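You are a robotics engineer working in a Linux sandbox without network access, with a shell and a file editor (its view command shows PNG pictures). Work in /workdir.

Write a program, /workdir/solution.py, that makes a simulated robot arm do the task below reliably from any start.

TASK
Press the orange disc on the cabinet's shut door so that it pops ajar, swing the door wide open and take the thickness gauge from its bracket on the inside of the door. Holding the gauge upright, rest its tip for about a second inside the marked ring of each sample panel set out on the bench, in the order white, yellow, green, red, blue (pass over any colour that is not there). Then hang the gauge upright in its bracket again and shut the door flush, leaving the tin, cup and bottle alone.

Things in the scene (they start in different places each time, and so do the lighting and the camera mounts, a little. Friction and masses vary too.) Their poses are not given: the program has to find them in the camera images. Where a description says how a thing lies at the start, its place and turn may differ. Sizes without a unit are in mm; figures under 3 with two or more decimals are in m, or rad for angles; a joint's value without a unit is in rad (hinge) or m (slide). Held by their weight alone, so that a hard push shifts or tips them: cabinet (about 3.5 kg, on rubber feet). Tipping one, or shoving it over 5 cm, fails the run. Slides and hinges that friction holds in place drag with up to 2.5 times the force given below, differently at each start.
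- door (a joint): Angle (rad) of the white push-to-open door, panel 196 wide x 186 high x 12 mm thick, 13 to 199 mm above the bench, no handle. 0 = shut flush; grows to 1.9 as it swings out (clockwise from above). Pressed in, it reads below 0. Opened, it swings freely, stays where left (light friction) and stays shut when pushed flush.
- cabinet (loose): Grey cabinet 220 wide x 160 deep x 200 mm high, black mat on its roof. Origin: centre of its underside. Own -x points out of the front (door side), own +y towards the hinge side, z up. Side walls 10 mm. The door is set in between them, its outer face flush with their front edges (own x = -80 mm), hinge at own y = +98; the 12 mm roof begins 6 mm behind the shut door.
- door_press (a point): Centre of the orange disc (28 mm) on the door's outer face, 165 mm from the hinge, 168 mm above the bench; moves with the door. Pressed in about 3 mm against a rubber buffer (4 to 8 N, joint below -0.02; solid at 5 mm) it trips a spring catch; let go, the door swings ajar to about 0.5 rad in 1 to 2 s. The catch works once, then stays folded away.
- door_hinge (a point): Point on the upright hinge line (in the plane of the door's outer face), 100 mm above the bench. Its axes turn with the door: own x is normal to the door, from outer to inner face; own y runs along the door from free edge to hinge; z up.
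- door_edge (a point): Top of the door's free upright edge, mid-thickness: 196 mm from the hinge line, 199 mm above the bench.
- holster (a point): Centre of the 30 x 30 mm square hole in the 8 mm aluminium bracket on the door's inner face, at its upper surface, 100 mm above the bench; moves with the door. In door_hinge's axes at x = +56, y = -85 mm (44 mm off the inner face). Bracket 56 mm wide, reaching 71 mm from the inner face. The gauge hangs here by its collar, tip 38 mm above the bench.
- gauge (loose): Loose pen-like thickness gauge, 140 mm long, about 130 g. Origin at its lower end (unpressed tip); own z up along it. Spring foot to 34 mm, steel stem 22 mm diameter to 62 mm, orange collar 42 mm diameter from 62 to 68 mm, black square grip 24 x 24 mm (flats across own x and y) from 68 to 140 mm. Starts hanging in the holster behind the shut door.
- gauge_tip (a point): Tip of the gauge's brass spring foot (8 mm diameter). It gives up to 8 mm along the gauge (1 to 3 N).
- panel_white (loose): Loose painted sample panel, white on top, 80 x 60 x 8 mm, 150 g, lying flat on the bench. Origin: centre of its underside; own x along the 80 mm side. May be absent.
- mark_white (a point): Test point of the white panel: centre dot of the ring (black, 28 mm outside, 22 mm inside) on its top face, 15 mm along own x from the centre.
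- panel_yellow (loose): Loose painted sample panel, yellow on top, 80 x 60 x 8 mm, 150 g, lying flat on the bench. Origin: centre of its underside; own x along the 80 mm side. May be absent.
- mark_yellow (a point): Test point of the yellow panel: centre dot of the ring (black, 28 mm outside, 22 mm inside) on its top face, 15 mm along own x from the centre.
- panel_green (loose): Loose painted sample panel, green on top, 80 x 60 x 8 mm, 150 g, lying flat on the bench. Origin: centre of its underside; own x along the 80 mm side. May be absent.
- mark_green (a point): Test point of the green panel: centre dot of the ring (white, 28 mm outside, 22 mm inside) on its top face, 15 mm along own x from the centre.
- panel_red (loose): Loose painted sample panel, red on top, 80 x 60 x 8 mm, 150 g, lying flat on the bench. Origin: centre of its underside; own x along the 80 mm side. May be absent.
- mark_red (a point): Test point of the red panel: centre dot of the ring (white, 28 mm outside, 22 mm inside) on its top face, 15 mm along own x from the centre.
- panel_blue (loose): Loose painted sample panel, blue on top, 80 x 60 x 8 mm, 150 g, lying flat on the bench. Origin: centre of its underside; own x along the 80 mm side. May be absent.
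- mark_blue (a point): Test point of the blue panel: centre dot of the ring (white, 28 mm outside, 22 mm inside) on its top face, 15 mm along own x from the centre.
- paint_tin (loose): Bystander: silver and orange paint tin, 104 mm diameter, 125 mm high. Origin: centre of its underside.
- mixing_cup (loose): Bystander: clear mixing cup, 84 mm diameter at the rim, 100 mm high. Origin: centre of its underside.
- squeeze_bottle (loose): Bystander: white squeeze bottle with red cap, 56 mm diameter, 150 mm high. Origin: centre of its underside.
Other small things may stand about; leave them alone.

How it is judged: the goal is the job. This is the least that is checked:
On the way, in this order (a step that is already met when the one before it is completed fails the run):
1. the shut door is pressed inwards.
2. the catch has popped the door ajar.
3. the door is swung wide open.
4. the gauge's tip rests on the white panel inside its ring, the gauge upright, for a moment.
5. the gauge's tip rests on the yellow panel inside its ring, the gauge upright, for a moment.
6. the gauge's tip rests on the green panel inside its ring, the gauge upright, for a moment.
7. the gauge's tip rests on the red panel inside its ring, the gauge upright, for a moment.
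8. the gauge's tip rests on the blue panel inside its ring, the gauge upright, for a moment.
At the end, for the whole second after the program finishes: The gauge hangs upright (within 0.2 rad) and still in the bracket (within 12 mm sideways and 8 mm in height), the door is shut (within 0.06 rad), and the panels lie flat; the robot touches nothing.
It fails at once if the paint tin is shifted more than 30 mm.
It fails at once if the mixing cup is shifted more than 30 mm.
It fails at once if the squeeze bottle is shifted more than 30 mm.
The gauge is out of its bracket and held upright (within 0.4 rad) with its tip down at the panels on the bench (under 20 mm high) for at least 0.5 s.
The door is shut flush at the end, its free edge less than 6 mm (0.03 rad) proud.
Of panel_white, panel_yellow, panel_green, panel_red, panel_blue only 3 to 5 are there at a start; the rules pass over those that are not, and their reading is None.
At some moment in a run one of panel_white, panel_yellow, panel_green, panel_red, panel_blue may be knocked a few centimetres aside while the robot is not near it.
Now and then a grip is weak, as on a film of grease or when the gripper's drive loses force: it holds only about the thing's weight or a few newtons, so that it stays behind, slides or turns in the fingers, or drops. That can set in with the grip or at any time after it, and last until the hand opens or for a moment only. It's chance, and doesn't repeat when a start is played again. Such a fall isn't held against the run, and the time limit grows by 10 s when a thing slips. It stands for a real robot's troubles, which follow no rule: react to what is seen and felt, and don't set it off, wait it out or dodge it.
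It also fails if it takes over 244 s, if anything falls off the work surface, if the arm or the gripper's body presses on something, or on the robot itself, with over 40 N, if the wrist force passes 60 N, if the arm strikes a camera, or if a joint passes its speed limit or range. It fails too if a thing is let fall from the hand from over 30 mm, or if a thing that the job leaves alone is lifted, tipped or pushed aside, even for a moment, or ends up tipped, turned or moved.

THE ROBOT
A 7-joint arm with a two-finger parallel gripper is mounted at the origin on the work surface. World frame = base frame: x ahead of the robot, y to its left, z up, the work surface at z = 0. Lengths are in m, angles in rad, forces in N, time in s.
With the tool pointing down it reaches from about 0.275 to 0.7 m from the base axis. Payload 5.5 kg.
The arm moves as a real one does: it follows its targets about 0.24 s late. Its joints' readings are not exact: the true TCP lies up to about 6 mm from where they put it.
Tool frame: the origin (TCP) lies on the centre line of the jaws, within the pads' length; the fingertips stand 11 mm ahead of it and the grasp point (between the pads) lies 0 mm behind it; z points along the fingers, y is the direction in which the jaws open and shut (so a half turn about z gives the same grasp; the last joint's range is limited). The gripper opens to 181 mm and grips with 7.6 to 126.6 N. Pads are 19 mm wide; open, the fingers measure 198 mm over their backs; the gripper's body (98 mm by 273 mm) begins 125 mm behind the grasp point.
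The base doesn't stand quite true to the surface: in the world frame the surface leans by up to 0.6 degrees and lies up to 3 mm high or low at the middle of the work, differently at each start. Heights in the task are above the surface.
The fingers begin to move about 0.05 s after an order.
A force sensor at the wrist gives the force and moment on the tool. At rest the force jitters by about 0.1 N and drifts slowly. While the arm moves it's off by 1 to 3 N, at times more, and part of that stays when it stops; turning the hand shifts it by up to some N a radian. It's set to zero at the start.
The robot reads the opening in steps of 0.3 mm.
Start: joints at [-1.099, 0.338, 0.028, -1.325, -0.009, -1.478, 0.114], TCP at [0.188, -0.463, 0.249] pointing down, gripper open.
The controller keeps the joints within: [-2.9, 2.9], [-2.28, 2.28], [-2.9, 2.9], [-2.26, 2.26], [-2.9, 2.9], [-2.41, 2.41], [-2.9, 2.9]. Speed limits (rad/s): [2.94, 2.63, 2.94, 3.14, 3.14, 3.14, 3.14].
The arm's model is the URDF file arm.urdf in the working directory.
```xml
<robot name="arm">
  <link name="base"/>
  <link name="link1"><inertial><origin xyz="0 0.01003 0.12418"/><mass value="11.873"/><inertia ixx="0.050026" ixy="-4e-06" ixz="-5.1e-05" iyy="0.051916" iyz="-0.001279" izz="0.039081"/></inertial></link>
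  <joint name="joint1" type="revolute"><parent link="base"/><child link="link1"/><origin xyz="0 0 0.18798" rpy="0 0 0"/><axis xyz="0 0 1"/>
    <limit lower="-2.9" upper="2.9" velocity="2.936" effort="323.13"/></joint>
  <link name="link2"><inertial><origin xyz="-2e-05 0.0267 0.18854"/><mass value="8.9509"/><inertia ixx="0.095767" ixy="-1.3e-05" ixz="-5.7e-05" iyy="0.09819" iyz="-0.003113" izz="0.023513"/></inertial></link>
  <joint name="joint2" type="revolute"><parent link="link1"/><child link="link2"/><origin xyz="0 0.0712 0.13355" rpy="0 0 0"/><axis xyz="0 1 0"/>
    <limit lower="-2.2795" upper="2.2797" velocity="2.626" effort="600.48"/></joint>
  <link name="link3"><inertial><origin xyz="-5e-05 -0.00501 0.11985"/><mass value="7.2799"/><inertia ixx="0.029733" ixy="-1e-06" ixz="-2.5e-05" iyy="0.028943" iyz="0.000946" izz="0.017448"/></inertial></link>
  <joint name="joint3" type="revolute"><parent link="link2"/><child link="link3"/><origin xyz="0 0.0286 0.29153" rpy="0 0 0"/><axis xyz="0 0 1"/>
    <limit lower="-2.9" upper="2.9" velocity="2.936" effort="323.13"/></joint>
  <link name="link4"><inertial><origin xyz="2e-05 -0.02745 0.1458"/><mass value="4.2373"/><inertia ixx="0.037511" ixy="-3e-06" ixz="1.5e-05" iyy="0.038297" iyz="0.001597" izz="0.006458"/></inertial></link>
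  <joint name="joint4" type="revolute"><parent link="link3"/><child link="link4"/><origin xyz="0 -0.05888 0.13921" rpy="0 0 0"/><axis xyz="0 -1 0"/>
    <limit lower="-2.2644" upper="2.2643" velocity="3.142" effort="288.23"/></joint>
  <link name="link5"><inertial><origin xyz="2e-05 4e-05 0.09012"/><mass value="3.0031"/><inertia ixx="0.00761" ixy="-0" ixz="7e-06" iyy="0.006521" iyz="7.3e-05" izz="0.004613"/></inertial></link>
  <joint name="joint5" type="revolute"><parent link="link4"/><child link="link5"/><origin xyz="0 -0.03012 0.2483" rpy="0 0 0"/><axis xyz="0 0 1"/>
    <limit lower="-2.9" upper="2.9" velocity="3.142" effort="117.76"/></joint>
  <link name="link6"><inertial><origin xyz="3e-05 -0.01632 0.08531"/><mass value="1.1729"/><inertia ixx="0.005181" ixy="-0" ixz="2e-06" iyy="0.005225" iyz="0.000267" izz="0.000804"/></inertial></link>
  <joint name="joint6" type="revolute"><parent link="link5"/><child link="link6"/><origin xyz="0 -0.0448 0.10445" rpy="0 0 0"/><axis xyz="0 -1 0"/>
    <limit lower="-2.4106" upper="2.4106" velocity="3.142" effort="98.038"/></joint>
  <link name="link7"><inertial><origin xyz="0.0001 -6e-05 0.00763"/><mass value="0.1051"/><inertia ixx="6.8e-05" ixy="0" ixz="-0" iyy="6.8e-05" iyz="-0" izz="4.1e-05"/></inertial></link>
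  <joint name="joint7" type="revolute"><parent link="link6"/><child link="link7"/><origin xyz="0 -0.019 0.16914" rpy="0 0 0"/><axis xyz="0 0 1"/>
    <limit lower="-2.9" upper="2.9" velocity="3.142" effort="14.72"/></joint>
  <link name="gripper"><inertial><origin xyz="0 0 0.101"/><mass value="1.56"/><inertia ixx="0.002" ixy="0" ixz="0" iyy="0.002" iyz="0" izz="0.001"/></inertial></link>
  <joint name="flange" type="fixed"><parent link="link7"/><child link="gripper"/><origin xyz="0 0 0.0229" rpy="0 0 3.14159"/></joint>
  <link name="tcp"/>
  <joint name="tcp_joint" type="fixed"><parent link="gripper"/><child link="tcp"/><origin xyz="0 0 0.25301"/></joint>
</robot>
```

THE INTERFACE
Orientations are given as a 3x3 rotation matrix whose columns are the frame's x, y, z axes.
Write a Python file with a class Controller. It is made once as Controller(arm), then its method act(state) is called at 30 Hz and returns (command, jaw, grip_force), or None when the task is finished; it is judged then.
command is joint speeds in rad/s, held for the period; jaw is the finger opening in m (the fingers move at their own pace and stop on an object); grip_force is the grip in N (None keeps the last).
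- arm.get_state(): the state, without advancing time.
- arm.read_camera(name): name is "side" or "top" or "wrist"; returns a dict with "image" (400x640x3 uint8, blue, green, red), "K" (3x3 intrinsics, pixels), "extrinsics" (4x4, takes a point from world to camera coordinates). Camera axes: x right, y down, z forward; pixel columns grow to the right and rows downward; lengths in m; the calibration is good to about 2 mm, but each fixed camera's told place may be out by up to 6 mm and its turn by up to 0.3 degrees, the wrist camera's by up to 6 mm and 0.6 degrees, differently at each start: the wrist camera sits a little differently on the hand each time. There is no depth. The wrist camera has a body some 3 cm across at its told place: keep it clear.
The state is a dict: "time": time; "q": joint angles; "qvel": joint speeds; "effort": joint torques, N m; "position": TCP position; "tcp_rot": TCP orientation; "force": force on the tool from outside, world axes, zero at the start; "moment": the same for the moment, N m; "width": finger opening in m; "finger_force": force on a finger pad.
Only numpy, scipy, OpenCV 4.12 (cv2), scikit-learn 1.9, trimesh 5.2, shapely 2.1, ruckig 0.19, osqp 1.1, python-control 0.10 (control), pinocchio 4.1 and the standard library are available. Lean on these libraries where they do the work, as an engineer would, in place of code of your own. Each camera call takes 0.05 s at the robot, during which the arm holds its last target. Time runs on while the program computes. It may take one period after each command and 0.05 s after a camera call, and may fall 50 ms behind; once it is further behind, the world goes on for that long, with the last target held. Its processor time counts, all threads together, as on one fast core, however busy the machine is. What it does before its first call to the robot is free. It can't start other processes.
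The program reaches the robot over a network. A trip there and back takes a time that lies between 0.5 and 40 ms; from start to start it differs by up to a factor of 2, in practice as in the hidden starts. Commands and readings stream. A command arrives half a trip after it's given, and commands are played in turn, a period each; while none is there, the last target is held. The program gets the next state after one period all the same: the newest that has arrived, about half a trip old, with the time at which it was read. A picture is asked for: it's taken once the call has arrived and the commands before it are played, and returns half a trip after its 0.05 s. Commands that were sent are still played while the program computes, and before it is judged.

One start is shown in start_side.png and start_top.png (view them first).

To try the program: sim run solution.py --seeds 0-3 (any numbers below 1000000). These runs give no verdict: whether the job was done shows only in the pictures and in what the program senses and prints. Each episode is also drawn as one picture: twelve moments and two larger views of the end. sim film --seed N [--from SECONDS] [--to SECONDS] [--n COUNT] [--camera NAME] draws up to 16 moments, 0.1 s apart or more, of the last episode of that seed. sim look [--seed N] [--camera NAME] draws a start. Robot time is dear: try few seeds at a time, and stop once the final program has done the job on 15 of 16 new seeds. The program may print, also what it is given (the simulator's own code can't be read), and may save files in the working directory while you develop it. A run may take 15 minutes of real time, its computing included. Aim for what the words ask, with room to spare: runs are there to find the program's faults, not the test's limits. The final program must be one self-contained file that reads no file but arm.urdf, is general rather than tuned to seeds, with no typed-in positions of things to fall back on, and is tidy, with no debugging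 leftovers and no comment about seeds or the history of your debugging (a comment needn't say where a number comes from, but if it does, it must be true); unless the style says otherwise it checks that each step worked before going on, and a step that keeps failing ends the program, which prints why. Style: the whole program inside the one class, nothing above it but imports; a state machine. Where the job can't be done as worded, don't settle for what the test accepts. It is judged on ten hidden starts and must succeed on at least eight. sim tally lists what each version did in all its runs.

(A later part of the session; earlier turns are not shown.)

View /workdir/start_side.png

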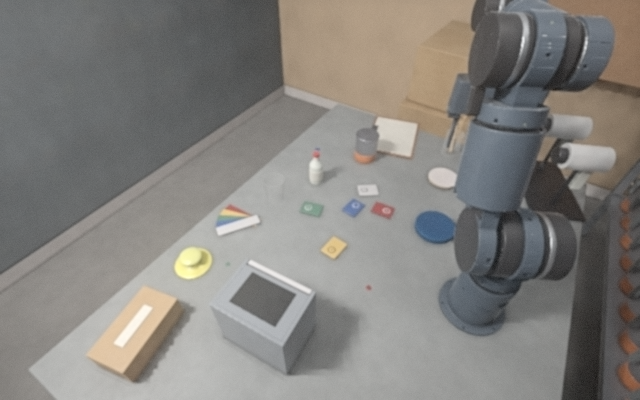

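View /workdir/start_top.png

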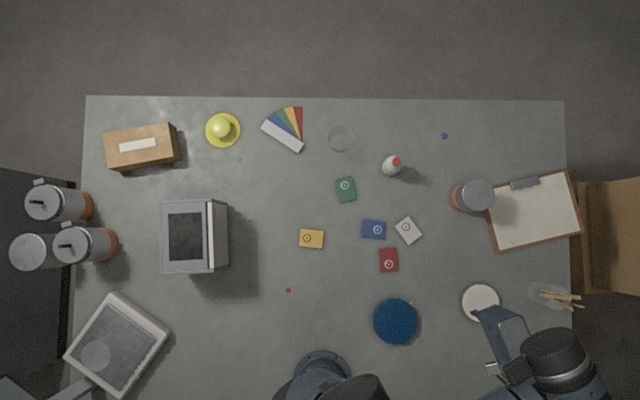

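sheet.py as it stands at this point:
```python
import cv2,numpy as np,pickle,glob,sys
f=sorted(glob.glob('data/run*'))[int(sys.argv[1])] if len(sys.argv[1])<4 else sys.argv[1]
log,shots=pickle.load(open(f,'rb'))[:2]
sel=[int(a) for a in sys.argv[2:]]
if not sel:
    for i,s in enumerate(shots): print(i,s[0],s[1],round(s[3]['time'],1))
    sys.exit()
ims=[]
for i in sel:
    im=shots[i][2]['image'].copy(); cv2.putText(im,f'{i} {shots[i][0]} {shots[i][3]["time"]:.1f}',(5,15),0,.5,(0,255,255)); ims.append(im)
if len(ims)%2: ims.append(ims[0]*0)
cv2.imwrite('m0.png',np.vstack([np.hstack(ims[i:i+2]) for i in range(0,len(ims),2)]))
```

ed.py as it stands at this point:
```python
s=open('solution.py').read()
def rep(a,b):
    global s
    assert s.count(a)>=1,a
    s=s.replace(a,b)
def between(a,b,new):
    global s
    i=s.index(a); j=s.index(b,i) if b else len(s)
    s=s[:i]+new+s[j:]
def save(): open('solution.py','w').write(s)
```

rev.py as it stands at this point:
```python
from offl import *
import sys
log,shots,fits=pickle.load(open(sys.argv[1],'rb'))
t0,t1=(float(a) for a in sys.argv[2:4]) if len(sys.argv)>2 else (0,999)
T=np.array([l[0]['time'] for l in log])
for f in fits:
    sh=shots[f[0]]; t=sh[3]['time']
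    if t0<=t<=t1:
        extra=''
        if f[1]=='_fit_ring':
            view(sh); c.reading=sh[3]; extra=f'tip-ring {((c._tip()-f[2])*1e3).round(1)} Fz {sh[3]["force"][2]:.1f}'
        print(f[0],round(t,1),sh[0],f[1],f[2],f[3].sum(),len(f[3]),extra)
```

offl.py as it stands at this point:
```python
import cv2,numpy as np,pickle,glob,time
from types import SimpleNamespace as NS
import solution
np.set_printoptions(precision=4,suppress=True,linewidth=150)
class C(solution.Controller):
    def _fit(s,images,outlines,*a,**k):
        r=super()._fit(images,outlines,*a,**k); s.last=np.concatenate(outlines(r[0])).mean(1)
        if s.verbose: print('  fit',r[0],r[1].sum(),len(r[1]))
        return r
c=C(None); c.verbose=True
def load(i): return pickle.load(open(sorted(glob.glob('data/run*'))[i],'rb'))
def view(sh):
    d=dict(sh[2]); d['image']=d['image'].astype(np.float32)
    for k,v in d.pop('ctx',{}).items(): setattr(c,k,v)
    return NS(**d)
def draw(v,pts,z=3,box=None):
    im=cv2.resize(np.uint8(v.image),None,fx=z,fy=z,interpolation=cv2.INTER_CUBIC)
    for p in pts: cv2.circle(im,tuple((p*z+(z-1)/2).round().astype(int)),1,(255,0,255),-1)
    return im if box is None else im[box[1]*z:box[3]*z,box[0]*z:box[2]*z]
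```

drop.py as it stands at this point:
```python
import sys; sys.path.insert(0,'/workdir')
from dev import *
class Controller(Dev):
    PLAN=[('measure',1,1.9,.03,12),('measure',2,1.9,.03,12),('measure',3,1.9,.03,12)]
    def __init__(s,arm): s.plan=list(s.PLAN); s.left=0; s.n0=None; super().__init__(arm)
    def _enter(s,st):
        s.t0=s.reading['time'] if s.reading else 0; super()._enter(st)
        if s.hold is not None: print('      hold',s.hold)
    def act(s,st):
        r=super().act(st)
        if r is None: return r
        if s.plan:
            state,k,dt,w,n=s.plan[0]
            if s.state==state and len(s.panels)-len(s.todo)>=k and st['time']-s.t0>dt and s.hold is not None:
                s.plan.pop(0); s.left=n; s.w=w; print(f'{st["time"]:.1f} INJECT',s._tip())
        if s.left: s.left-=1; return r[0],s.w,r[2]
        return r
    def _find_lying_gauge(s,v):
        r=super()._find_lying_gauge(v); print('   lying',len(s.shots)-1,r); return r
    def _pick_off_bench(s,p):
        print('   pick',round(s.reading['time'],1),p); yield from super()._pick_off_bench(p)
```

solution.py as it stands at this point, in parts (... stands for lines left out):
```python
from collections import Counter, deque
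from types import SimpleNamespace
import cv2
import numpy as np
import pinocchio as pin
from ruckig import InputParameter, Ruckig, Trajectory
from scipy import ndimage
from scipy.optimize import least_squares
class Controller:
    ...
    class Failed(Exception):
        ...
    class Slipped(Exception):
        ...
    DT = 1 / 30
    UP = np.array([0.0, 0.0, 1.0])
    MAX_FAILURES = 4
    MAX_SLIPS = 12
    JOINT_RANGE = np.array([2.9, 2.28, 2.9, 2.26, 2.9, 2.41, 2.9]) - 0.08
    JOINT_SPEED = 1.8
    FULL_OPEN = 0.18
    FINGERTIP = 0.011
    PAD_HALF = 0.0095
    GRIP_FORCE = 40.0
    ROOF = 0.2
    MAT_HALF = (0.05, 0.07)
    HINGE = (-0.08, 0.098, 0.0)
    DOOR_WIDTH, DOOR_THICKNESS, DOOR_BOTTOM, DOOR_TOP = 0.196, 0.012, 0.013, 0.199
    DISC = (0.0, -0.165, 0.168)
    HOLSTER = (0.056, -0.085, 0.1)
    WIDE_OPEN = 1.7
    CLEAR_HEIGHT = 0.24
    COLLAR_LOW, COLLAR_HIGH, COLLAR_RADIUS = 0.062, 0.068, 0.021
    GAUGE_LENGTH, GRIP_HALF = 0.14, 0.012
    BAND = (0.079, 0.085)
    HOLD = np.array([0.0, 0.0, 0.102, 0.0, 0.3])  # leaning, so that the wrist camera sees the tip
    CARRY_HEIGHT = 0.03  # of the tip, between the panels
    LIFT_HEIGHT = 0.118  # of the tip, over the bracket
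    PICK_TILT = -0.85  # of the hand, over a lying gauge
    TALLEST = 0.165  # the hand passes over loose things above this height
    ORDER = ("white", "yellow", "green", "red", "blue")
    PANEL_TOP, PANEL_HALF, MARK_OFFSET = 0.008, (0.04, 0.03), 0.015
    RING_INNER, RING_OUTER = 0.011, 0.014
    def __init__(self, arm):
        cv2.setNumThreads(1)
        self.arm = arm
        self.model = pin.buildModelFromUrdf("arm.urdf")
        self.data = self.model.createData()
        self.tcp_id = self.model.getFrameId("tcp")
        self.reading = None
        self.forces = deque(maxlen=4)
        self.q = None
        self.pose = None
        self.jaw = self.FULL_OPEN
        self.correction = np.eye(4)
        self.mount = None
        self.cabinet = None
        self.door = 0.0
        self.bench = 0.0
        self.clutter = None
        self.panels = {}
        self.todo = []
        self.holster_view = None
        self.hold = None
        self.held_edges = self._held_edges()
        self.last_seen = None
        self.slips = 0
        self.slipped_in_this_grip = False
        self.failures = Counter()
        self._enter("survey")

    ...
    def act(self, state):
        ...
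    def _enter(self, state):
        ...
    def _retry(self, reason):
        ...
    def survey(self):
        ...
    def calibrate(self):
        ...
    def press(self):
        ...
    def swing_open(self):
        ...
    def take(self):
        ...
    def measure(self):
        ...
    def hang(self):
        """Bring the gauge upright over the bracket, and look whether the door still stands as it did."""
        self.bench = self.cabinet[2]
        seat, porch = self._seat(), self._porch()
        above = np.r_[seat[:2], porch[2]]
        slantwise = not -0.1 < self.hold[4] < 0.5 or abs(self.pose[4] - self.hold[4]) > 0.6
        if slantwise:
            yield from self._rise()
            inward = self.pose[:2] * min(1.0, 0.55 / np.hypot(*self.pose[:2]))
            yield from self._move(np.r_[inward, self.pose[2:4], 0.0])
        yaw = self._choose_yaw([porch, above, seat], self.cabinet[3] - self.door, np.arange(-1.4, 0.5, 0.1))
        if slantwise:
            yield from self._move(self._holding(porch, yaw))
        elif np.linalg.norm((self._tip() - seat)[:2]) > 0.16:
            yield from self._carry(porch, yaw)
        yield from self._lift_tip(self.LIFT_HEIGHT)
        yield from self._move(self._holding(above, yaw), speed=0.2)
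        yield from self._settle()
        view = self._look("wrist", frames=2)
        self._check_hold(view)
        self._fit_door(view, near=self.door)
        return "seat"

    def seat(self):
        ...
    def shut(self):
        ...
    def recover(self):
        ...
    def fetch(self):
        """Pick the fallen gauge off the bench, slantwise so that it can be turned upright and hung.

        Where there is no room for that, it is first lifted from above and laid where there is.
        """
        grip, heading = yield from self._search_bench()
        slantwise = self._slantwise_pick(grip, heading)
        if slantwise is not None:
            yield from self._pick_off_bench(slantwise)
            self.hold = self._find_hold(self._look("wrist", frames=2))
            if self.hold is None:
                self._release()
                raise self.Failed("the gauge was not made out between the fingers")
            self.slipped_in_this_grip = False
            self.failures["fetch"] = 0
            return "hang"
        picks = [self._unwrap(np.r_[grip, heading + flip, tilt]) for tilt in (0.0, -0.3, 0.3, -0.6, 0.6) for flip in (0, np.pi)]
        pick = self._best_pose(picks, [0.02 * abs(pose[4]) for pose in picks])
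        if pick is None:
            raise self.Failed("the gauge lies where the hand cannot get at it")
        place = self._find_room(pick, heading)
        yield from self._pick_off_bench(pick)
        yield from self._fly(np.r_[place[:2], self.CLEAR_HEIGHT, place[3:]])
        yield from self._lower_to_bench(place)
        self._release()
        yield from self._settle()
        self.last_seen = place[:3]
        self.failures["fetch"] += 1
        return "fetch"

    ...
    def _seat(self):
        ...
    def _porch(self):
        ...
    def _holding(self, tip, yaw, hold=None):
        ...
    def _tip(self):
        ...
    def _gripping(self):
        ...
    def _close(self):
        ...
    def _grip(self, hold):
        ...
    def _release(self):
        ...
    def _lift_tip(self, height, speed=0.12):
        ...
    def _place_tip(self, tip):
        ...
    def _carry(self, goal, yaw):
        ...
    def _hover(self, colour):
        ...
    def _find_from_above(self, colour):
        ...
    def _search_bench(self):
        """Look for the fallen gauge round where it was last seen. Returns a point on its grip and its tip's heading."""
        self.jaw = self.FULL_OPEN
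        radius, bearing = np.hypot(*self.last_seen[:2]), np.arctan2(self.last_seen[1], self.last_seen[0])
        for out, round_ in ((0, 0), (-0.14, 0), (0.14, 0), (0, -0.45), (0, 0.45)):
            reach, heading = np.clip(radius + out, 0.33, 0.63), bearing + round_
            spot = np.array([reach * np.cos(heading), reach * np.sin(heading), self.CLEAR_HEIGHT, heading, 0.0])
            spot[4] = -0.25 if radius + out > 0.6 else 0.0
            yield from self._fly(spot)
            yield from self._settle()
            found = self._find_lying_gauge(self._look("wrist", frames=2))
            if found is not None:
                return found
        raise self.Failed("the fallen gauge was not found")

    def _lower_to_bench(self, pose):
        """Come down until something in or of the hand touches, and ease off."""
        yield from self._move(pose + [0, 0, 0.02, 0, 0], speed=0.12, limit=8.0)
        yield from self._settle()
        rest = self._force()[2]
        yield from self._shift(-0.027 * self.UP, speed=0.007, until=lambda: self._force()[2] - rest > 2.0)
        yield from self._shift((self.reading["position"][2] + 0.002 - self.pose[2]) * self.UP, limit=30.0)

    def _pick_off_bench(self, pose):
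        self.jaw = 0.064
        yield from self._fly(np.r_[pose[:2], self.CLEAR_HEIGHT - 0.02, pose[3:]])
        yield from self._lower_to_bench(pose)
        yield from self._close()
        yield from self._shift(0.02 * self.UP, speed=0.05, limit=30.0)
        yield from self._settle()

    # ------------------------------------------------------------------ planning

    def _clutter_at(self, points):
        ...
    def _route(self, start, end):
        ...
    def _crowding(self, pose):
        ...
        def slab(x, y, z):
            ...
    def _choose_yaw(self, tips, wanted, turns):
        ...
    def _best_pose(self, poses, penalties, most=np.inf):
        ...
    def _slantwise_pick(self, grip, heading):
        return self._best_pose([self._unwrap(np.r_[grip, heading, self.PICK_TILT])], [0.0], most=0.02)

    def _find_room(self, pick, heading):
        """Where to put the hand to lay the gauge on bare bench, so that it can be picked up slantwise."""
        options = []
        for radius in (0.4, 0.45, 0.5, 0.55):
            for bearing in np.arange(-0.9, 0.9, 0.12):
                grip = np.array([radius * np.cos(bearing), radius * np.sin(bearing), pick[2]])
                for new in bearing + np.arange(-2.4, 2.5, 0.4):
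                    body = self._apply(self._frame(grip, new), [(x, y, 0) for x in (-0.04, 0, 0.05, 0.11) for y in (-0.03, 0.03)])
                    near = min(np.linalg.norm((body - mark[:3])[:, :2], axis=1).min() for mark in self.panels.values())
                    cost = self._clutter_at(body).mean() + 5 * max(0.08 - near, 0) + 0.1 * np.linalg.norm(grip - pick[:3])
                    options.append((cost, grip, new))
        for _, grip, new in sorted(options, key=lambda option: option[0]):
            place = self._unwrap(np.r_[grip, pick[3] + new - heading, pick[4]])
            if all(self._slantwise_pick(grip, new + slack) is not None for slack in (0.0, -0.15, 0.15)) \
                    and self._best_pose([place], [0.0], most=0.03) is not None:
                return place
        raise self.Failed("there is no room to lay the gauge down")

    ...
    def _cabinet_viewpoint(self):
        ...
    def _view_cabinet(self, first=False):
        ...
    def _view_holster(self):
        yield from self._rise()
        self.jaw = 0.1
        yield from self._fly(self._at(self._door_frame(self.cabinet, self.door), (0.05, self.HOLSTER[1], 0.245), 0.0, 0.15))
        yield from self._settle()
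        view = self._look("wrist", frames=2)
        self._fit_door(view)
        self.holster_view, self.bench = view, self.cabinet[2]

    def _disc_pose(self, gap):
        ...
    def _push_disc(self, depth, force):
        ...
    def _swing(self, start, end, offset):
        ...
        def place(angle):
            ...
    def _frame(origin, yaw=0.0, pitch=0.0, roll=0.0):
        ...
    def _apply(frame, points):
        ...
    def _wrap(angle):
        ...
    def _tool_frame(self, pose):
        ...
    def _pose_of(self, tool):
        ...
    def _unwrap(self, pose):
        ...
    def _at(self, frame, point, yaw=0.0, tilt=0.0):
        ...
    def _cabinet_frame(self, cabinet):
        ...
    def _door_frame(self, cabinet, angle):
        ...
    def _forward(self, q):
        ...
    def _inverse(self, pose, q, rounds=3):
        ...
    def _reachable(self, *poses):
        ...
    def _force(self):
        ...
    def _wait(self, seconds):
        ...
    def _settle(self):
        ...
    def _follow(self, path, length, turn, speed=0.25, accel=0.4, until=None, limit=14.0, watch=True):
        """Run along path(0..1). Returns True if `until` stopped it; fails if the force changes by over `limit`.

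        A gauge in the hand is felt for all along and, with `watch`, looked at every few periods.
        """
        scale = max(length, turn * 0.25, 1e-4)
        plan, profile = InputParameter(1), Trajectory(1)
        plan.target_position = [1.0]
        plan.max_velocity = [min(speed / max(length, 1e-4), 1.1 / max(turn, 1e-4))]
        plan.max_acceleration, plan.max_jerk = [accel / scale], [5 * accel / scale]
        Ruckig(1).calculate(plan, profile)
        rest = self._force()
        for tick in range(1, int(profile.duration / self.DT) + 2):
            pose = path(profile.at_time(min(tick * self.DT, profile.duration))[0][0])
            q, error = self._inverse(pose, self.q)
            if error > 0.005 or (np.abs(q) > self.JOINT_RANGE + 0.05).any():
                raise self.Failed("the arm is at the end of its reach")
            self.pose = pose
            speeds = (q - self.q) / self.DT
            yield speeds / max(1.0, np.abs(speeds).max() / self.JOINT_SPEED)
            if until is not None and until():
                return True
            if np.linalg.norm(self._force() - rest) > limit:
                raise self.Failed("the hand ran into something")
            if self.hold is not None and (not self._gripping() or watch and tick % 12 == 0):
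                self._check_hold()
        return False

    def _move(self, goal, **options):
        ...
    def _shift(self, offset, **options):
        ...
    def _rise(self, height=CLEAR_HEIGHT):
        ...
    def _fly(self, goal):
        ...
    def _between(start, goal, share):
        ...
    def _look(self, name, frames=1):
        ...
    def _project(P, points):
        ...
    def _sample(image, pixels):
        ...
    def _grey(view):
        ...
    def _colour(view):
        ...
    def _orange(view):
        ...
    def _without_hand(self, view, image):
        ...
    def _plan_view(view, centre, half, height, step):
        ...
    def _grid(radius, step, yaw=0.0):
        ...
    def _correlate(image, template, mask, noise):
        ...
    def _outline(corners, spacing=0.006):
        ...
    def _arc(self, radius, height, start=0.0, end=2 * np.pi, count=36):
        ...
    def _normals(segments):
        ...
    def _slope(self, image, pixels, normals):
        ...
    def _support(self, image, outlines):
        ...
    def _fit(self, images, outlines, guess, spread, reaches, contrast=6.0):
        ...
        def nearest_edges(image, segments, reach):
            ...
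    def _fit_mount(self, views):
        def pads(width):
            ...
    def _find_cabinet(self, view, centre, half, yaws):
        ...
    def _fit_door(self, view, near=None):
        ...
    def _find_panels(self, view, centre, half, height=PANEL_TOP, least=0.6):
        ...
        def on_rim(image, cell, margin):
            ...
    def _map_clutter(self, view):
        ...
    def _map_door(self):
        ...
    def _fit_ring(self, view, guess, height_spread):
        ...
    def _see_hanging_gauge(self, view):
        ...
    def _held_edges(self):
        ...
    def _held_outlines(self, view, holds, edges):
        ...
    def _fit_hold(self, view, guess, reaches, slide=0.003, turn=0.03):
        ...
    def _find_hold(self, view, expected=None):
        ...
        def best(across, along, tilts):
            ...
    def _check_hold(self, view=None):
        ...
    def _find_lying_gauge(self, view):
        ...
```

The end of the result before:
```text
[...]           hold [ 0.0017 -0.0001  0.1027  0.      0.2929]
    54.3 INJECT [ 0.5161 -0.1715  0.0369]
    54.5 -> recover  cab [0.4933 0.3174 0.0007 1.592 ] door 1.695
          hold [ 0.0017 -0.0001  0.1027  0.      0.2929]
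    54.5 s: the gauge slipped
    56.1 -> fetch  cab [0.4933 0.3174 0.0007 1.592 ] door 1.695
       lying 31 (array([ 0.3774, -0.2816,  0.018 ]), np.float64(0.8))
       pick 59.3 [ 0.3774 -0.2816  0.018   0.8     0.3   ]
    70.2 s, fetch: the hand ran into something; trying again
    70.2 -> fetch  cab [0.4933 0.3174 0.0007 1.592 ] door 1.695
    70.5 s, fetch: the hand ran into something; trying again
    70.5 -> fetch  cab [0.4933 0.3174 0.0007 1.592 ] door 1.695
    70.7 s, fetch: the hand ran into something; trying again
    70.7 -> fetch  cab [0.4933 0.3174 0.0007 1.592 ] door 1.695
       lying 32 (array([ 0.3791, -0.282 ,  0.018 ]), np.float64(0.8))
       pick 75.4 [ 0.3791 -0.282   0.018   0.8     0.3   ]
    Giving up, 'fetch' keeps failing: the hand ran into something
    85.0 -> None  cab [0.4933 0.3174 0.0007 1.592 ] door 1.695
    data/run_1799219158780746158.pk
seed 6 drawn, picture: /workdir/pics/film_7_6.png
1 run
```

```bash
cd /workdir; python sheet.py -1 30 31 32; sim film --seed 6 --from 53.8 --to 72 --n 16 --camera side; cat > lg.py <<'E'
import pickle,sys,numpy as np
np.set_printoptions(precision=4,suppress=True,linewidth=150)
log=pickle.load(open(sys.argv[1],'rb'))[0]; t0,t1,k=float(sys.argv[2]),float(sys.argv[3]),int(sys.argv[4])
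for st,p,s in [l for l in log if t0<=l[0]['time']<=t1][::k]: print(round(st['time'],2),s,p,st['position'],st['force'].round(1),round(st['width'],4))
E
python lg.py data/run_1799219158780746158.pk 63 71.5 5; ls -t pics | head -2
```

View /workdir/m0.png

```text
picture: /workdir/pics/part_0_6.png
63.02 fetch [ 0.3976 -0.2756  0.2232  0.6046  0.252 ] [ 0.4265 -0.2644  0.2264] [-3.  -0.6 -0. ] 0.0641
63.19 fetch [ 0.3865 -0.279   0.2214  0.712   0.2784] [ 0.4092 -0.2708  0.2238] [-2.8 -1.4 -0.3] 0.0641
63.36 fetch [ 0.3798 -0.2809  0.2204  0.7763  0.2942] [ 0.3947 -0.2754  0.2221] [-3.1 -1.1 -0.4] 0.0641
63.52 fetch [ 0.3775 -0.2816  0.22    0.7988  0.2997] [ 0.3844 -0.2784  0.2208] [-4.2 -2.2  0.5] 0.0641
63.69 fetch [ 0.3774 -0.2816  0.2199  0.8     0.3   ] [ 0.3789 -0.2809  0.2205] [-3.1 -2.3  0.4] 0.0641
63.86 fetch [ 0.3774 -0.2816  0.2158  0.8     0.3   ] [ 0.3777 -0.2816  0.2203] [-3.5 -2.3  0.7] 0.0641
64.03 fetch [ 0.3774 -0.2816  0.2017  0.8     0.3   ] [ 0.3777 -0.2819  0.219 ] [-3.3 -2.1  0.5] 0.0641
64.19 fetch [ 0.3774 -0.2816  0.182   0.8     0.3   ] [ 0.3782 -0.2822  0.2132] [-3.4 -2.5  1.2] 0.0641
64.36 fetch [ 0.3774 -0.2816  0.162   0.8     0.3   ] [ 0.3783 -0.2823  0.1991] [-3.9 -1.7  0.9] 0.0641
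64.53 fetch [ 0.3774 -0.2816  0.142   0.8     0.3   ] [ 0.3777 -0.2821  0.1783] [-3.6 -1.7  0.1] 0.0641
64.69 fetch [ 0.3774 -0.2816  0.122   0.8     0.3   ] [ 0.3776 -0.282   0.1581] [-3.6 -1.1  0.2] 0.0641
64.86 fetch [ 0.3774 -0.2816  0.102   0.8     0.3   ] [ 0.3778 -0.282   0.1383] [-3.8 -2.3  0.9] 0.0641
65.03 fetch [ 0.3774 -0.2816  0.082   0.8     0.3   ] [ 0.3779 -0.282   0.1183] [-2.6 -3.  -0.5] 0.0641
65.19 fetch [ 0.3774 -0.2816  0.062   0.8     0.3   ] [ 0.378  -0.2819  0.0982] [-3.4 -2.6 -0. ] 0.0641
65.36 fetch [ 0.3774 -0.2816  0.0454  0.8     0.3   ] [ 0.3781 -0.2818  0.0782] [-2.7 -3.4  1.2] 0.0641
65.53 fetch [ 0.3774 -0.2816  0.0385  0.8     0.3   ] [ 0.3779 -0.2816  0.059 ] [-3.4 -3.1 -0.5] 0.0641
65.69 fetch [ 0.3774 -0.2816  0.038   0.8     0.3   ] [ 0.3775 -0.2813  0.0453] [-3.3 -3.  -0.5] 0.0641
65.86 fetch [ 0.3774 -0.2816  0.038   0.8     0.3   ] [ 0.3779 -0.2815  0.0401] [-3.8 -2.3  0.3] 0.0641
66.03 fetch [ 0.3774 -0.2816  0.038   0.8     0.3   ] [ 0.3781 -0.282   0.0392] [-3.6 -2.1  0.6] 0.0641
66.19 fetch [ 0.3774 -0.2816  0.038   0.8     0.3   ] [ 0.3778 -0.2821  0.0388] [-3.8 -2.1  0.6] 0.0641
66.36 fetch [ 0.3774 -0.2816  0.038   0.8     0.3   ] [ 0.3777 -0.2821  0.0385] [-3.5 -2.2  0.6] 0.0641
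66.53 fetch [ 0.3774 -0.2816  0.0374  0.8     0.3   ] [ 0.3776 -0.2821  0.0384] [-3.4 -2.1  0.5] 0.0641
66.69 fetch [ 0.3774 -0.2816  0.0363  0.8     0.3   ] [ 0.3778 -0.2817  0.0382] [-3.3 -2.3  0.5] 0.0641
66.86 fetch [ 0.3774 -0.2816  0.0351  0.8     0.3   ] [ 0.378  -0.2815  0.0373] [-3.7 -1.9  0.5] 0.0641
67.03 fetch [ 0.3774 -0.2816  0.0339  0.8     0.3   ] [ 0.378  -0.2817  0.0363] [-3.  -2.5  0.8] 0.0641
67.19 fetch [ 0.3774 -0.2816  0.0328  0.8     0.3   ] [ 0.378  -0.2816  0.0351] [-3.5 -2.5  0.6] 0.0641
67.36 fetch [ 0.3774 -0.2816  0.0316  0.8     0.3   ] [ 0.378  -0.2816  0.034 ] [-3.5 -2.3  0.7] 0.0641
67.53 fetch [ 0.3774 -0.2816  0.0304  0.8     0.3   ] [ 0.378  -0.2816  0.0328] [-3.2 -1.8  0.2] 0.0641
67.69 fetch [ 0.3774 -0.2816  0.0293  0.8     0.3   ] [ 0.378  -0.2816  0.0317] [-3.3 -2.   0.1] 0.0641
67.86 fetch [ 0.3774 -0.2816  0.0281  0.8     0.3   ] [ 0.3781 -0.2816  0.0305] [-3.6 -2.1  0.8] 0.0641
68.03 fetch [ 0.3774 -0.2816  0.0269  0.8     0.3   ] [ 0.378  -0.2815  0.0293] [-3.3 -2.2  0.8] 0.0641
68.19 fetch [ 0.3774 -0.2816  0.0258  0.8     0.3   ] [ 0.3779 -0.2818  0.0282] [-3.6 -2.3  0.5] 0.0641
68.36 fetch [ 0.3774 -0.2816  0.0246  0.8     0.3   ] [ 0.3779 -0.2818  0.027 ] [-3.5 -2.1  0.8] 0.0641
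68.53 fetch [ 0.3774 -0.2816  0.0234  0.8     0.3   ] [ 0.3779 -0.2818  0.0258] [-3.2 -2.2  0.5] 0.0641
68.69 fetch [ 0.3774 -0.2816  0.0223  0.8     0.3   ] [ 0.3779 -0.2817  0.0246] [-3.6 -1.9  0.5] 0.0641
68.86 fetch [ 0.3774 -0.2816  0.0211  0.8     0.3   ] [ 0.3779 -0.2817  0.0235] [-3.7 -2.   0.4] 0.0641
69.03 fetch [ 0.3774 -0.2816  0.0199  0.8     0.3   ] [ 0.3779 -0.2817  0.0223] [-3.6 -2.2  0.4] 0.0641
69.19 fetch [ 0.3774 -0.2816  0.0188  0.8     0.3   ] [ 0.3779 -0.2817  0.0211] [-3.3 -2.1  0.7] 0.0641
69.36 fetch [ 0.3774 -0.2816  0.0176  0.8     0.3   ] [ 0.3779 -0.2817  0.02  ] [-3.3 -2.4  0.7] 0.0641
69.53 fetch [ 0.3774 -0.2816  0.0164  0.8     0.3   ] [ 0.3779 -0.2817  0.0188] [-3.6 -2.   0.8] 0.0641
69.69 fetch [ 0.3774 -0.2816  0.0153  0.8     0.3   ] [ 0.3779 -0.2817  0.0176] [-3.6 -1.9  0.8] 0.0641
69.86 fetch [ 0.3774 -0.2816  0.0141  0.8     0.3   ] [ 0.3779 -0.2817  0.0165] [-3.4 -2.   3.5] 0.0641
70.03 fetch [ 0.3774 -0.2816  0.0155  0.8     0.3   ] [ 0.3779 -0.2818  0.0159] [-2.9  4.6 25.3] 0.0641
70.19 fetch [ 0.3774 -0.2816  0.0179  0.8     0.3   ] [ 0.3779 -0.2818  0.0158] [-2.7  7.2 32.2] 0.0641
70.36 fetch [ 0.3774 -0.2816  0.0206  0.8     0.3   ] [ 0.3791 -0.2831  0.0161] [ 12.2 -15.8  20.9] 0.0742
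70.53 fetch [ 0.3774 -0.2816  0.0245  0.8     0.3   ] [ 0.3791 -0.2833  0.0162] [ 14.9 -20.2  26.5] 0.1088
70.69 fetch [ 0.3774 -0.2816  0.0304  0.8     0.3   ] [ 0.3749 -0.2826  0.0183] [-4.1 -2.9  0.3] 0.1452
70.86 fetch [ 0.3774 -0.2816  0.0319  0.8     0.3   ] [ 0.3737 -0.2813  0.0228] [-3.7 -2.3  0.2] 0.1769
71.03 fetch [ 0.3774 -0.2816  0.0419  0.8     0.3   ] [ 0.3771 -0.282   0.0292] [-3.4 -2.1  0.6] 0.1798
71.19 fetch [ 0.3774 -0.2816  0.0624  0.8     0.3   ] [ 0.3769 -0.2817  0.0344] [-3.  -2.2  0. ] 0.1801
71.36 fetch [ 0.3774 -0.2816  0.0872  0.8     0.3   ] [ 0.377  -0.2819  0.0475] [-3.9 -1.7 -0.4] 0.1801
part_0_6.png
film_7_6.png
```

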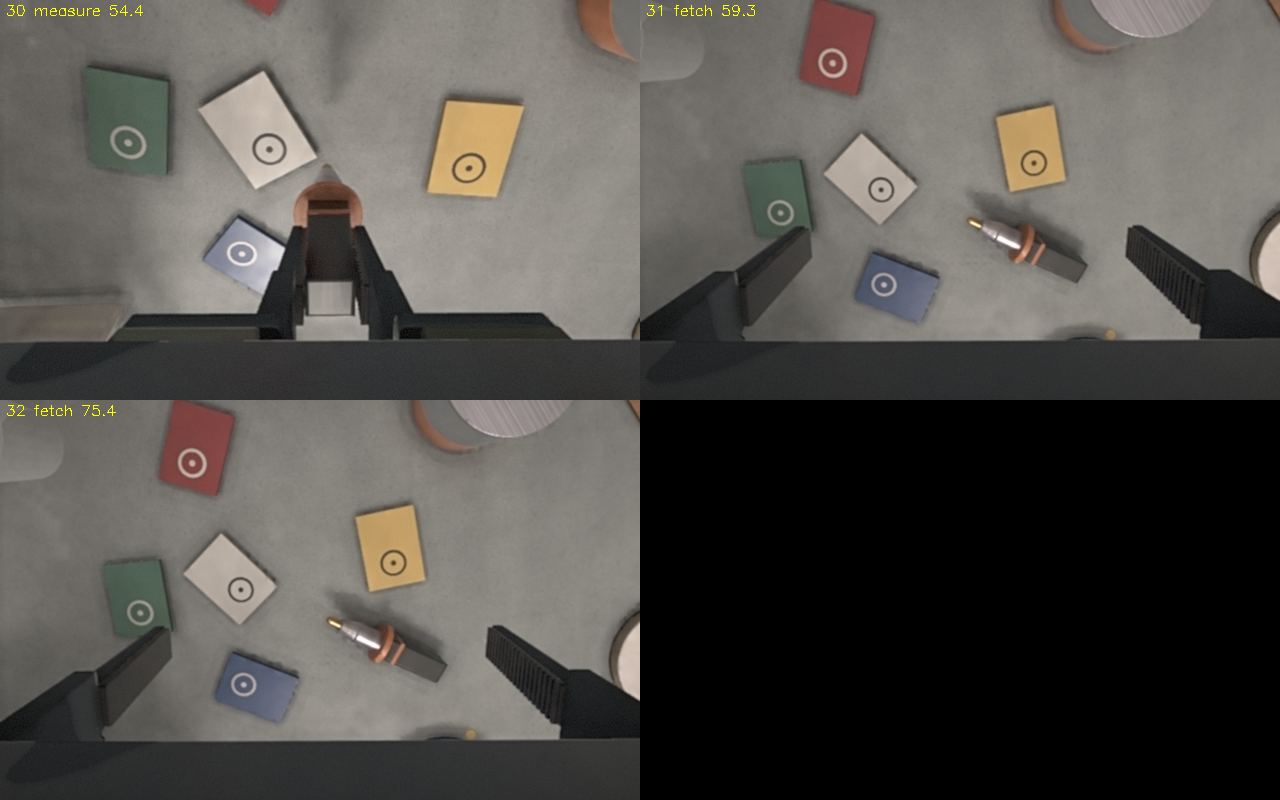

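```bash
cd /workdir; python - <<'E'
from ed import *
rep("if np.linalg.norm(self._force() - rest) > limit:","if np.linalg.norm(self._force() - rest) > limit and np.linalg.norm(self._force()) > np.linalg.norm(rest):")
rep("fails if the force changes by over `limit`","fails if the force grows by over `limit`")
between("    def _lower_to_bench","    def _pick_off_bench",'''    def _lower_to_bench(self, pose):
        """Come down to `pose`, or to just short of whatever the hand or the gauge touches first."""
        yield from self._move(pose + [0, 0, 0.011, 0, 0], speed=0.12, limit=8.0)
        yield from self._settle()
        rest = self._force()[2]
        if (yield from self._move(pose, speed=0.005, until=lambda: self._force()[2] - rest > 1.5)):
            yield from self._shift((self.reading["position"][2] + 0.002 - self.pose[2]) * self.UP, limit=30.0)

    def _over_bench(self, place, yaw, tilt):
        """Hand pose at `place` with the fingertips just clear of the bench."""
        height = self.bench + 0.005 + self.FINGERTIP * np.cos(tilt) + self.PAD_HALF * abs(np.sin(tilt))
        return self._unwrap(np.r_[place[:2], height, yaw, tilt])

''')
rep("self._unwrap(np.r_[grip, heading + flip, tilt])","self._over_bench(grip, heading + flip, tilt)")
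rep("self._unwrap(np.r_[grip, heading, self.PICK_TILT])","self._over_bench(grip, heading, self.PICK_TILT)")
rep("place = self._unwrap(np.r_[grip, pick[3] + new - heading, pick[4]])","place = self._over_bench(grip, pick[3] + new - heading, pick[4])")
rep('''        self.jaw = self.FULL_OPEN
        radius, bearing''','''        yield from self._rise()
        self.jaw = self.FULL_OPEN
        radius, bearing''')
rep('''        self.jaw = self.FULL_OPEN
        yield from self._fly(self._cabinet_viewpoint())''','''        yield from self._rise()
        self.jaw = self.FULL_OPEN
        yield from self._fly(self._cabinet_viewpoint())''')
save()
E
sim run drop.py --seeds 6
```

```text
seed 6: ran (121.27 s, 3.57 s of it while the program computed)
  peaks (forces smoothed over 0.04 s; joint_speed as a share of its limit): {'wrist_N': 9.08, 'joint_speed': 0.56}
  printed:
    0.1 -> calibrate  cab [0.492 0.32  0.    1.6  ] door 0.000
    9.5 -> press  cab [0.4953 0.3173 0.0021 1.5902] door -0.001
    21.2 -> swing_open  cab [0.4953 0.3173 0.0021 1.5903] door 0.505
    33.7 -> take  cab [0.4934 0.3174 0.0007 1.5923] door 1.696
    42.3 -> measure  cab [0.4934 0.3174 0.0007 1.5923] door 1.696
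          hold [ 0.0017 -0.0001  0.1026  0.      0.2933]
    52.8 -> measure  cab [0.4934 0.3174 0.0007 1.5923] door 1.696
          hold [ 0.0017 -0.0001  0.1026  0.      0.2933]
    54.7 INJECT [ 0.516  -0.1715  0.0366]
    54.8 -> recover  cab [0.4934 0.3174 0.0007 1.5923] door 1.696
          hold [ 0.0017 -0.0001  0.1026  0.      0.2933]
    54.8 s: the gauge slipped
    56.3 -> fetch  cab [0.4934 0.3174 0.0007 1.5923] door 1.696
       lying 31 (array([ 0.3776, -0.2875,  0.0177]), np.float64(0.8))
       pick 59.5 [ 0.3776 -0.2875  0.02    0.8     0.3   ]
    81.7 -> fetch  cab [0.4934 0.3174 0.0007 1.5923] door 1.696
       lying 32 (array([ 0.4535, -0.2076,  0.0177]), np.float64(3.8000000000000003))
       pick 86.8 [ 0.4535 -0.2076  0.0211 -2.4832 -0.85  ]
    98.0 s, fetch: the gauge was not made out between the fingers; trying again
    98.0 -> fetch  cab [0.4934 0.3174 0.0007 1.5923] door 1.696
       lying 34 (array([ 0.4614, -0.2017,  0.0177]), np.float64(3.8000000000000003))
       pick 103.8 [ 0.4614 -0.2017  0.0211 -2.4832 -0.85  ]
    114.9 -> hang  cab [0.4934 0.3174 0.0007 1.5923] door 1.696
          hold [0.0006 0.0004 0.1051 0.     0.8369]
    119.5 s, hang: the gauge cannot be held upright there; trying again
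    119.5 -> hang  cab [0.4934 0.3174 0.0007 1.5923] door 1.696
          hold [0.0006 0.0004 0.1051 0.     0.8369]
    119.6 s, hang: the gauge cannot be held upright there; trying again
    119.6 -> hang  cab [0.4934 0.3174 0.0007 1.5923] door 1.696
          hold [0.0006 0.0004 0.1051 0.     0.8369]
    119.8 s, hang: the gauge cannot be held upright there; trying again
    119.8 -> hang  cab [0.4934 0.3174 0.0007 1.5923] door 1.696
          hold [0.0006 0.0004 0.1051 0.     0.8369]
    Giving up, 'hang' keeps failing: the gauge cannot be held upright there
    119.9 -> None  cab [0.4934 0.3174 0.0007 1.5923] door 1.696
          hold [0.0006 0.0004 0.1051 0.     0.8369]
    data/run_1799219484639847923.pk
seed 6 drawn, picture: /workdir/pics/film_8_6.png
1 run
```

```bash
cd /workdir; python rev.py data/run_1799219484639847923.pk 56 130;  cat > off11.py <<'E'
from offl import *
log,shots,fits=load(-1)
ims=[draw(view(shots[f[0]]),f[4],4,(250,90,410,340)) for f in fits if f[0] in (33,35)]
cv2.imwrite('m0.png',np.hstack(ims))
E
python off11.py
```

View /workdir/m0.png

View /workdir/pics/film_8_6.png

```text
33 98.0 fetch _fit_hold [ 0.0139 -0.0003  0.1094  0.      1.0097] 20 43 
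35 114.9 fetch _fit_hold [0.0006 0.0004 0.1051 0.     0.8369] 33 43 
36 115.6 hang _fit_hold [0.0013 0.0003 0.1054 0.     0.8416] 32 43 
37 116.1 hang _fit_hold [0.0017 0.0002 0.1056 0.     0.8466] 33 43 
38 116.6 hang _fit_hold [ 0.0019  0.0002  0.1056 -0.      0.8475] 32 43 
39 117.0 hang _fit_hold [0.0012 0.0003 0.1054 0.     0.843 ] 36 43 
40 117.9 hang _fit_hold [0.0007 0.0004 0.1052 0.     0.8392] 35 43 
41 118.3 hang _fit_hold [ 0.0015 -0.0001  0.1054  0.      0.8414] 34 43 
42 118.8 hang _fit_hold [ 0.0025 -0.      0.106   0.      0.8562] 34 43 
43 119.3 hang _fit_hold [ 0.0029 -0.      0.1061  0.      0.8585] 35 43
```

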